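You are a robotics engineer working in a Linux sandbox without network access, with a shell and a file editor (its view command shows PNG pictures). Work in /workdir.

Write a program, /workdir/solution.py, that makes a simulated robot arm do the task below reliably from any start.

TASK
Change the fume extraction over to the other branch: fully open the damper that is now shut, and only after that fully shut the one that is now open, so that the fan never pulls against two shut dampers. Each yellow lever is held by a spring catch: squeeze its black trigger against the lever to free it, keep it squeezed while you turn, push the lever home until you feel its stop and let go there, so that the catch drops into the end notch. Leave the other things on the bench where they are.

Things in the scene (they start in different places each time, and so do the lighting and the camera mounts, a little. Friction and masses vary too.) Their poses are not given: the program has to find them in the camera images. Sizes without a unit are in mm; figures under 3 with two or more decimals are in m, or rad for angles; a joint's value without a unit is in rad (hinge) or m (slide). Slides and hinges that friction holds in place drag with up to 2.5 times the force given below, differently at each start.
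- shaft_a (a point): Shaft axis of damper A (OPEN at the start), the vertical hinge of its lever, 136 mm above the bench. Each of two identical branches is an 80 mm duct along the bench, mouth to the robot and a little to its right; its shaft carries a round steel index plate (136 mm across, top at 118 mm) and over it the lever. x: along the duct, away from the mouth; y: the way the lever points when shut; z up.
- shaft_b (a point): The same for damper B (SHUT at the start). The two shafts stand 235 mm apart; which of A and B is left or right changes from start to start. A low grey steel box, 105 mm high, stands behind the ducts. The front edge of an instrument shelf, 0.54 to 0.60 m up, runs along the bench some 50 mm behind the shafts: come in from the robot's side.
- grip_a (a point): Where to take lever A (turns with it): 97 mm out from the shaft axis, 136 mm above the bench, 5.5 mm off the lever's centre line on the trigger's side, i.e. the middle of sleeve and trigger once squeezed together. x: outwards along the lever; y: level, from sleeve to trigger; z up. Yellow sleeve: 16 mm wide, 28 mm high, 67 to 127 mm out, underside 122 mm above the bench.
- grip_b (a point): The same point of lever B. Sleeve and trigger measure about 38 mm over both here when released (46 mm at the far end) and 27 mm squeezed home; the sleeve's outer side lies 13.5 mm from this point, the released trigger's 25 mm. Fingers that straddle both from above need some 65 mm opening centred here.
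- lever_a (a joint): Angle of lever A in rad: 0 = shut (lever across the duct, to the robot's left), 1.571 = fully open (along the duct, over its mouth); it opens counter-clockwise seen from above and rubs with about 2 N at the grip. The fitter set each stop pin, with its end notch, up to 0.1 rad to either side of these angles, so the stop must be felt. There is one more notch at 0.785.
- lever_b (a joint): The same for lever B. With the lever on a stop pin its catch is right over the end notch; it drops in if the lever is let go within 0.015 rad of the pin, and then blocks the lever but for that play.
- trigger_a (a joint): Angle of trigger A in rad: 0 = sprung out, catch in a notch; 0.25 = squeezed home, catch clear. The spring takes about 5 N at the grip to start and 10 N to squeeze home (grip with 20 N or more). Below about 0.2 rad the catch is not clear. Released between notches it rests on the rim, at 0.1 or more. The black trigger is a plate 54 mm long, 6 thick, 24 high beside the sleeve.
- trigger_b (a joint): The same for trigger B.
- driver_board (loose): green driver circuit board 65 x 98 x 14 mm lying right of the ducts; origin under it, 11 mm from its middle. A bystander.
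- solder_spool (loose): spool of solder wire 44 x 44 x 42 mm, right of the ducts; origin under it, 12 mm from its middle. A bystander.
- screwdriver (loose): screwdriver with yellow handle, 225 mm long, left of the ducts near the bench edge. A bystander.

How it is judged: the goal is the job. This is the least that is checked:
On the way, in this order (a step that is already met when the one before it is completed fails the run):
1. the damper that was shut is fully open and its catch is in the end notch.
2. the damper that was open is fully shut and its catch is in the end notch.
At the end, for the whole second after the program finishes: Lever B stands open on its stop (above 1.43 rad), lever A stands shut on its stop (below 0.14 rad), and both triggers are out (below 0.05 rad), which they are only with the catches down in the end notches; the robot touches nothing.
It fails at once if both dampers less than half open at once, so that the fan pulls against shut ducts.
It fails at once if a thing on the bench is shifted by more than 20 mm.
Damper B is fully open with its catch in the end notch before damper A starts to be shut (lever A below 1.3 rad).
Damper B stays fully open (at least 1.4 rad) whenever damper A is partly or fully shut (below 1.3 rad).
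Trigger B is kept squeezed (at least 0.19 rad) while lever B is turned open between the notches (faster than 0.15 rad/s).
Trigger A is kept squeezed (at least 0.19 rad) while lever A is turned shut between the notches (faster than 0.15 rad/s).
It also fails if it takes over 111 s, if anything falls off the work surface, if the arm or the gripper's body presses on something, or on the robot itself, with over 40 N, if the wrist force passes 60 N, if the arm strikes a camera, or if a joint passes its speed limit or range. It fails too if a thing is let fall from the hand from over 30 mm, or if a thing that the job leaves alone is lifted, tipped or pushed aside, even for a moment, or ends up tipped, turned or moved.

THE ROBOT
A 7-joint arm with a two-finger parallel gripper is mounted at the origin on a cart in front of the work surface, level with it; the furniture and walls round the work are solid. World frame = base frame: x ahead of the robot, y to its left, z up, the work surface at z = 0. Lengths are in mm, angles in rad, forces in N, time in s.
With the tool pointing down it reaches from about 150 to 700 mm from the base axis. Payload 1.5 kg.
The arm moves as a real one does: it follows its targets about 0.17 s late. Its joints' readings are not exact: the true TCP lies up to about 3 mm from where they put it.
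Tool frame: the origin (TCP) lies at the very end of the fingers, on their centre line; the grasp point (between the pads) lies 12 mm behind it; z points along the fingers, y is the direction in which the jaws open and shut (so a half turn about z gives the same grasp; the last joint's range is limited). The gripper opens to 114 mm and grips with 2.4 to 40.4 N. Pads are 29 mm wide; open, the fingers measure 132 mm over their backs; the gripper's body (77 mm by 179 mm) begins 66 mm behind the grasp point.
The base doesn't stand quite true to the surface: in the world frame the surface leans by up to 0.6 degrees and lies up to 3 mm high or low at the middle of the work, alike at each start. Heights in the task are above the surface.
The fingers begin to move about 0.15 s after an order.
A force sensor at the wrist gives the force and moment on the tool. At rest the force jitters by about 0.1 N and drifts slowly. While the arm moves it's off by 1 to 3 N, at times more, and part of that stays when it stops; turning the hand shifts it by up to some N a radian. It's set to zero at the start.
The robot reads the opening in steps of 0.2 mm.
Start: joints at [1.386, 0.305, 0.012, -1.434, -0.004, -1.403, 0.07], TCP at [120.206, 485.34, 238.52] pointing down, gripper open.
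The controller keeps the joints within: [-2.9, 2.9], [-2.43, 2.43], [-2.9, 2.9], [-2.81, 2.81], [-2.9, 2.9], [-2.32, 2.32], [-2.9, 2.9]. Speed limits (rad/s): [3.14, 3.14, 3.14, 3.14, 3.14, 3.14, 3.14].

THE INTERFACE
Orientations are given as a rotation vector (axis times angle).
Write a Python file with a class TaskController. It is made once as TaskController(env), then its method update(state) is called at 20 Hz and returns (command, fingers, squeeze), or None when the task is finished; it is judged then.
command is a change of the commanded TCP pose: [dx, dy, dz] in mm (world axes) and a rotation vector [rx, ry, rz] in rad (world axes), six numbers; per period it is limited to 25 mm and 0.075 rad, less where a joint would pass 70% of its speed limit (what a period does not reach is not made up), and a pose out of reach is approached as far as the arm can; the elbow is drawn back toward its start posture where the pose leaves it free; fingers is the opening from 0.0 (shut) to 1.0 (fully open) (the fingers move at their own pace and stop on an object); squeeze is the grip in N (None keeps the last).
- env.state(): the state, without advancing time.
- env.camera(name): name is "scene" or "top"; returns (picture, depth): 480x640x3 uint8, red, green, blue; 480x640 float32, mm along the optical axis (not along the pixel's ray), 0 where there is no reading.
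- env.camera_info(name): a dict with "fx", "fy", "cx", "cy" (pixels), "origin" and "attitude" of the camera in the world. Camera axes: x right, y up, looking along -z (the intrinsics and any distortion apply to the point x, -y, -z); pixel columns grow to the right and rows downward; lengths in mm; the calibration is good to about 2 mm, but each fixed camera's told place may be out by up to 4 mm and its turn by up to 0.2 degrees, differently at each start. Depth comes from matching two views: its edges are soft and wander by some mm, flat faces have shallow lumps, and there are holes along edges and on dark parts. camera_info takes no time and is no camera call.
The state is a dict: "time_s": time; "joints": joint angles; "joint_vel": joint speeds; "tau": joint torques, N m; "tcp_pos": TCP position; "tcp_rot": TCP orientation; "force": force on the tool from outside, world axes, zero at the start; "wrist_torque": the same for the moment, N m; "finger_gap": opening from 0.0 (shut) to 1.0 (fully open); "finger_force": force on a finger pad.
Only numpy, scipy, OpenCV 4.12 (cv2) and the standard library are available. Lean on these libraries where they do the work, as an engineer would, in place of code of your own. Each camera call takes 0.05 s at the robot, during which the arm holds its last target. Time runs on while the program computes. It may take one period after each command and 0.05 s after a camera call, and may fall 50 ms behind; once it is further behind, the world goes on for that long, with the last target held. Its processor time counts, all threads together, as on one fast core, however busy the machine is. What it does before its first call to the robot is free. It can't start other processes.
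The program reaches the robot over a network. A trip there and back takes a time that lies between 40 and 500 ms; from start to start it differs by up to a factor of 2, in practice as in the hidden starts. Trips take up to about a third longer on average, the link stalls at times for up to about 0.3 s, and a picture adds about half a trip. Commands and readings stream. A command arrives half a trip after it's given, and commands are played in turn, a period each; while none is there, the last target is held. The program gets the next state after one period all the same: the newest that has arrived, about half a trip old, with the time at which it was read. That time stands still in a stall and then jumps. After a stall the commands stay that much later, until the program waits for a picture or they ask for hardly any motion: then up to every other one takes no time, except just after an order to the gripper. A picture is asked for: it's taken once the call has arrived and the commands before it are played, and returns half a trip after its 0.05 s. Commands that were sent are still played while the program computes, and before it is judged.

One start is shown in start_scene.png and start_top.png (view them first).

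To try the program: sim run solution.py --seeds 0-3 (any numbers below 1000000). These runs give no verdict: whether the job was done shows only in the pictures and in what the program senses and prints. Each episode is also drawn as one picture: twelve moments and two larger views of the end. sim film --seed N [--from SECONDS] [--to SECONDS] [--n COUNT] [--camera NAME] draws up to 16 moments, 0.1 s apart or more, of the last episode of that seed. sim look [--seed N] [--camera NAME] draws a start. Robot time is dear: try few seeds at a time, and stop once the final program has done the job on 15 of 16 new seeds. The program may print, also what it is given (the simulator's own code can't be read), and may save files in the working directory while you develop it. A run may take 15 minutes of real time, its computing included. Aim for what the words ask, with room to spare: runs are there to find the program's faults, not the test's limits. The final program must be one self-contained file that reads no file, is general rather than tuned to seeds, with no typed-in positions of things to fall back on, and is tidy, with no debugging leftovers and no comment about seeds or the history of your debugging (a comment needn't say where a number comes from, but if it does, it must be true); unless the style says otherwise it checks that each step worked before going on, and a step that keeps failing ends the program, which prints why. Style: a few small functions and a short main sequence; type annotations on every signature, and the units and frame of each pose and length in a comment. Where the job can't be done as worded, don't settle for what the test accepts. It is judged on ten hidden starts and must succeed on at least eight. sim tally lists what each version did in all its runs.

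View /workdir/start_scene.png

View /workdir/start_top.png

```bash
cd /workdir; ls -la; sim --help; sim run --help; sim film --help; sim look --help; nproc; python3 -c "import matplotlib; print(matplotlib.__version__)"
```

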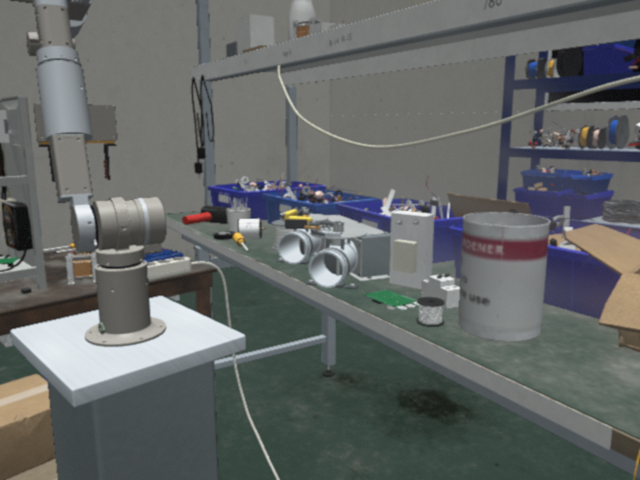

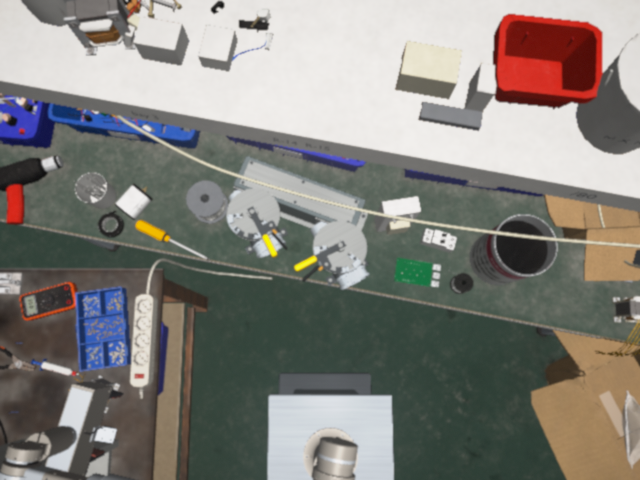

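```text
total 760
drwxr-xr-x  3 agent agent   4096 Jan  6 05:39 .
drwxr-xr-x 23 root  root    4096 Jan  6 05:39 ..
drwxr-xr-x  2 agent agent   4096 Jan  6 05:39 pics
-rw-r--r--  1 agent agent 406335 Jan  1  1970 start_scene.png
-rw-r--r--  1 agent agent 353180 Jan  1  1970 start_top.png
usage: sim [-h] {run,look,film,tally} ...

positional arguments:
  {run,look,film,tally}

options:
  -h, --help            show this help message and exit
usage: sim run [-h] [--seeds SEEDS] [--film] program

positional arguments:
  program

options:
  -h, --help     show this help message and exit
  --seeds SEEDS
  --film
usage: sim film [-h] [--seed SEED] [--from START] [--to STOP] [--n N]
                [--camera CAMERA]

options:
  -h, --help       show this help message and exit
  --seed SEED
  --from START
  --to STOP
  --n N
  --camera CAMERA
usage: sim look [-h] [--seed SEED] [--camera CAMERA]

options:
  -h, --help       show this help message and exit
  --seed SEED
  --camera CAMERA
4
Traceback (most recent call last):
  File "<string>", line 1, in <module>
    import matplotlib; print(matplotlib.__version__)
    ^^^^^^^^^^^^^^^^^
ModuleNotFoundError: No module named 'matplotlib'
```

```bash
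cd /workdir; mkdir -p data; cat > probe.py <<'E'
import numpy as np, pickle, os, time
class TaskController:
    def __init__(s, env):
        d={}
        print(env.state())
        for n in ("top","scene"):
            d[n]=[env.camera(n) for _ in range(3 if n=="top" else 1)]
            d[n+"_info"]=env.camera_info(n); print(d[n+"_info"]); print(env.state()["time_s"])
        k=len(os.listdir("/workdir/data"))
        pickle.dump(d,open(f"/workdir/data/{int(time.time()*1000)}_{os.getpid()}.pkl","wb"))
    def update(s, st): return None
E
sim run probe.py --seeds 0-3; ls data pics
```

```text
seed 0: ran (3.95 s)
  peaks (forces smoothed over 0.04 s; joint_speed as a share of its limit): {'wrist_N': 0.3, 'joint_speed': 0.01}
  printed:
    {'time_s': 0.0, 'joints': array([ 1.38759860e+00,  3.04910217e-01,  1.45563405e-02, -1.43875540e+00,
            1.11399912e-03, -1.40107004e+00,  6.91158264e-02]), 'joint_vel': array([ 0.00082338, -0.00107983, -0.00187316,  0.00048103,  0.00941096,
            0.00762674,  0.00512184]), 'tau': array([ -0.15415873, -20.02398213,  -0.5692535 ,   8.28424378,
            -0.42308311,  -0.25426919,   0.02141925]), 'tcp_pos': array([116.41660449, 484.9437011 , 236.47357507]), 'tcp_rot': array([-2.46849573, -1.94002392,  0.0093818 ]), 'force': array([0., 0., 0.]), 'wrist_torque': array([-0.00138854, -0.00089816, -0.00208858]), 'finger_force': 0.0, 'finger_gap': 1.0000000000000002}
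    {'fx': 517.7811527884044, 'fy': 517.7811527884044, 'cx': 311.1166973051156, 'cy': 246.12803699354367, 'origin': array([ 281.34374891,   53.81787834, 1394.40521098]), 'attitude': array([ 0.15455088, -0.14845157, -1.56919327])}
    1.7917
    {'fx': 541.3906002872741, 'fy': 541.3906002872741, 'cx': 323.07176223243584, 'cy': 234.7384177288759, 'origin': array([-367.41239512, -919.21290251,  361.52014453]), 'attitude': array([ 1.31820768, -0.48676621, -0.65715318])}
    2.45
seed 1: ran (3.63 s)
  peaks (forces smoothed over 0.04 s; joint_speed as a share of its limit): {'wrist_N': 0.3, 'joint_speed': 0.01}
  printed:
    {'time_s': 0.0, 'joints': array([ 1.38760230e+00,  3.04913610e-01,  1.45511774e-02, -1.43875909e+00,
            1.11504495e-03, -1.40106024e+00,  6.91085088e-02]), 'joint_vel': array([ 0.00107518, -0.00044034,  0.00141207,  0.00197067,  0.00962711,
            0.0063197 ,  0.00561516]), 'tau': array([ -0.15102549, -20.00066789,  -0.55804549,   8.31199679,
            -0.40231507,  -0.24531488,   0.02105421]), 'tcp_pos': array([116.41707241, 484.94514452, 236.47062555]), 'tcp_rot': array([-2.46848887, -1.94003028,  0.00937814]), 'force': array([0., 0., 0.]), 'wrist_torque': array([ 0.00206103, -0.00471555,  0.00139514]), 'finger_force': 0.0, 'finger_gap': 1.0000000000000002}
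    {'fx': 517.7811527884044, 'fy': 517.7811527884044, 'cx': 311.1166973051156, 'cy': 246.12803699354367, 'origin': array([ 283.57236846,   42.38806331, 1391.43191859]), 'attitude': array([ 0.13156162, -0.1332678 , -1.58583396])}
    1.5667
    {'fx': 541.3906002872741, 'fy': 541.3906002872741, 'cx': 323.07176223243584, 'cy': 234.7384177288759, 'origin': array([-352.07351319, -901.43682216,  366.0896678 ]), 'attitude': array([ 1.30417175, -0.50644957, -0.63957291])}
    2.15
seed 2: ran (3.5 s)
  peaks (forces smoothed over 0.04 s; joint_speed as a share of its limit): {'wrist_N': 0.3, 'joint_speed': 0.01}
  printed:
    {'time_s': 0.0, 'joints': array([ 1.38760729e+00,  3.04913737e-01,  1.45535586e-02, -1.43875575e+00,
            1.11101703e-03, -1.40105727e+00,  6.91109761e-02]), 'joint_vel': array([ 0.00361872,  0.00024669,  0.00058484, -0.00077431,  0.00941454,
            0.00544109,  0.00508289]), 'tau': array([-1.54579326e-01, -2.00220677e+01, -5.92890481e-01,  8.28398948e+00,
           -4.16695921e-01, -2.52686883e-01, -3.79880369e-03]), 'tcp_pos': array([116.4152385 , 484.9481231 , 236.47185018]), 'tcp_rot': array([-2.46848225, -1.94003598,  0.00936752]), 'force': array([0., 0., 0.]), 'wrist_torque': array([ 0.00051906,  0.00270799, -0.00147487]), 'finger_force': 0.0, 'finger_gap': 1.0000000000000002}
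    {'fx': 517.7811527884044, 'fy': 517.7811527884044, 'cx': 311.1166973051156, 'cy': 246.12803699354367, 'origin': array([ 268.28336348,   35.67682292, 1418.14171567]), 'attitude': array([ 0.15543149, -0.13907947, -1.59561752])}
    1.4833
    {'fx': 541.3906002872741, 'fy': 541.3906002872741, 'cx': 323.07176223243584, 'cy': 234.7384177288759, 'origin': array([-371.3601248 , -921.18113128,  372.11358027]), 'attitude': array([ 1.29735509, -0.50913392, -0.63281673])}
    2.0333
seed 3: ran (3.83 s)
  peaks (forces smoothed over 0.04 s; joint_speed as a share of its limit): {'wrist_N': 0.3, 'joint_speed': 0.01}
  printed:
    {'time_s': 0.0, 'joints': array([ 1.38760370e+00,  3.04913071e-01,  1.45498608e-02, -1.43875617e+00,
            1.12002773e-03, -1.40106219e+00,  6.91121435e-02]), 'joint_vel': array([ 0.00271989,  0.00058653, -0.0007869 , -0.00037339,  0.0085803 ,
            0.00396494,  0.00485833]), 'tau': array([ -0.13090928, -20.01211173,  -0.58071837,   8.26269767,
            -0.41730205,  -0.23915471,   0.02591999]), 'tcp_pos': array([116.41551263, 484.94579693, 236.47183368]), 'tcp_rot': array([-2.46848966, -1.94002223,  0.00938114]), 'force': array([0., 0., 0.]), 'wrist_torque': array([-0.00137171, -0.00190692, -0.00291601]), 'finger_force': 0.0, 'finger_gap': 1.0000000000000002}
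    {'fx': 517.7811527884044, 'fy': 517.7811527884044, 'cx': 311.1166973051156, 'cy': 246.12803699354367, 'origin': array([ 283.73236472,   35.15151372, 1413.36611181]), 'attitude': array([ 0.14597668, -0.12968515, -1.57980631])}
    1.7083
    {'fx': 541.3906002872741, 'fy': 541.3906002872741, 'cx': 323.07176223243584, 'cy': 234.7384177288759, 'origin': array([-362.42821851, -909.97877906,  376.22867174]), 'attitude': array([ 1.2987036 , -0.51491978, -0.60232633])}
    2.3417
4 run
data:
1799213982554_876.pkl
1799213982595_875.pkl
1799213982634_878.pkl
1799213982749_879.pkl

pics:
```

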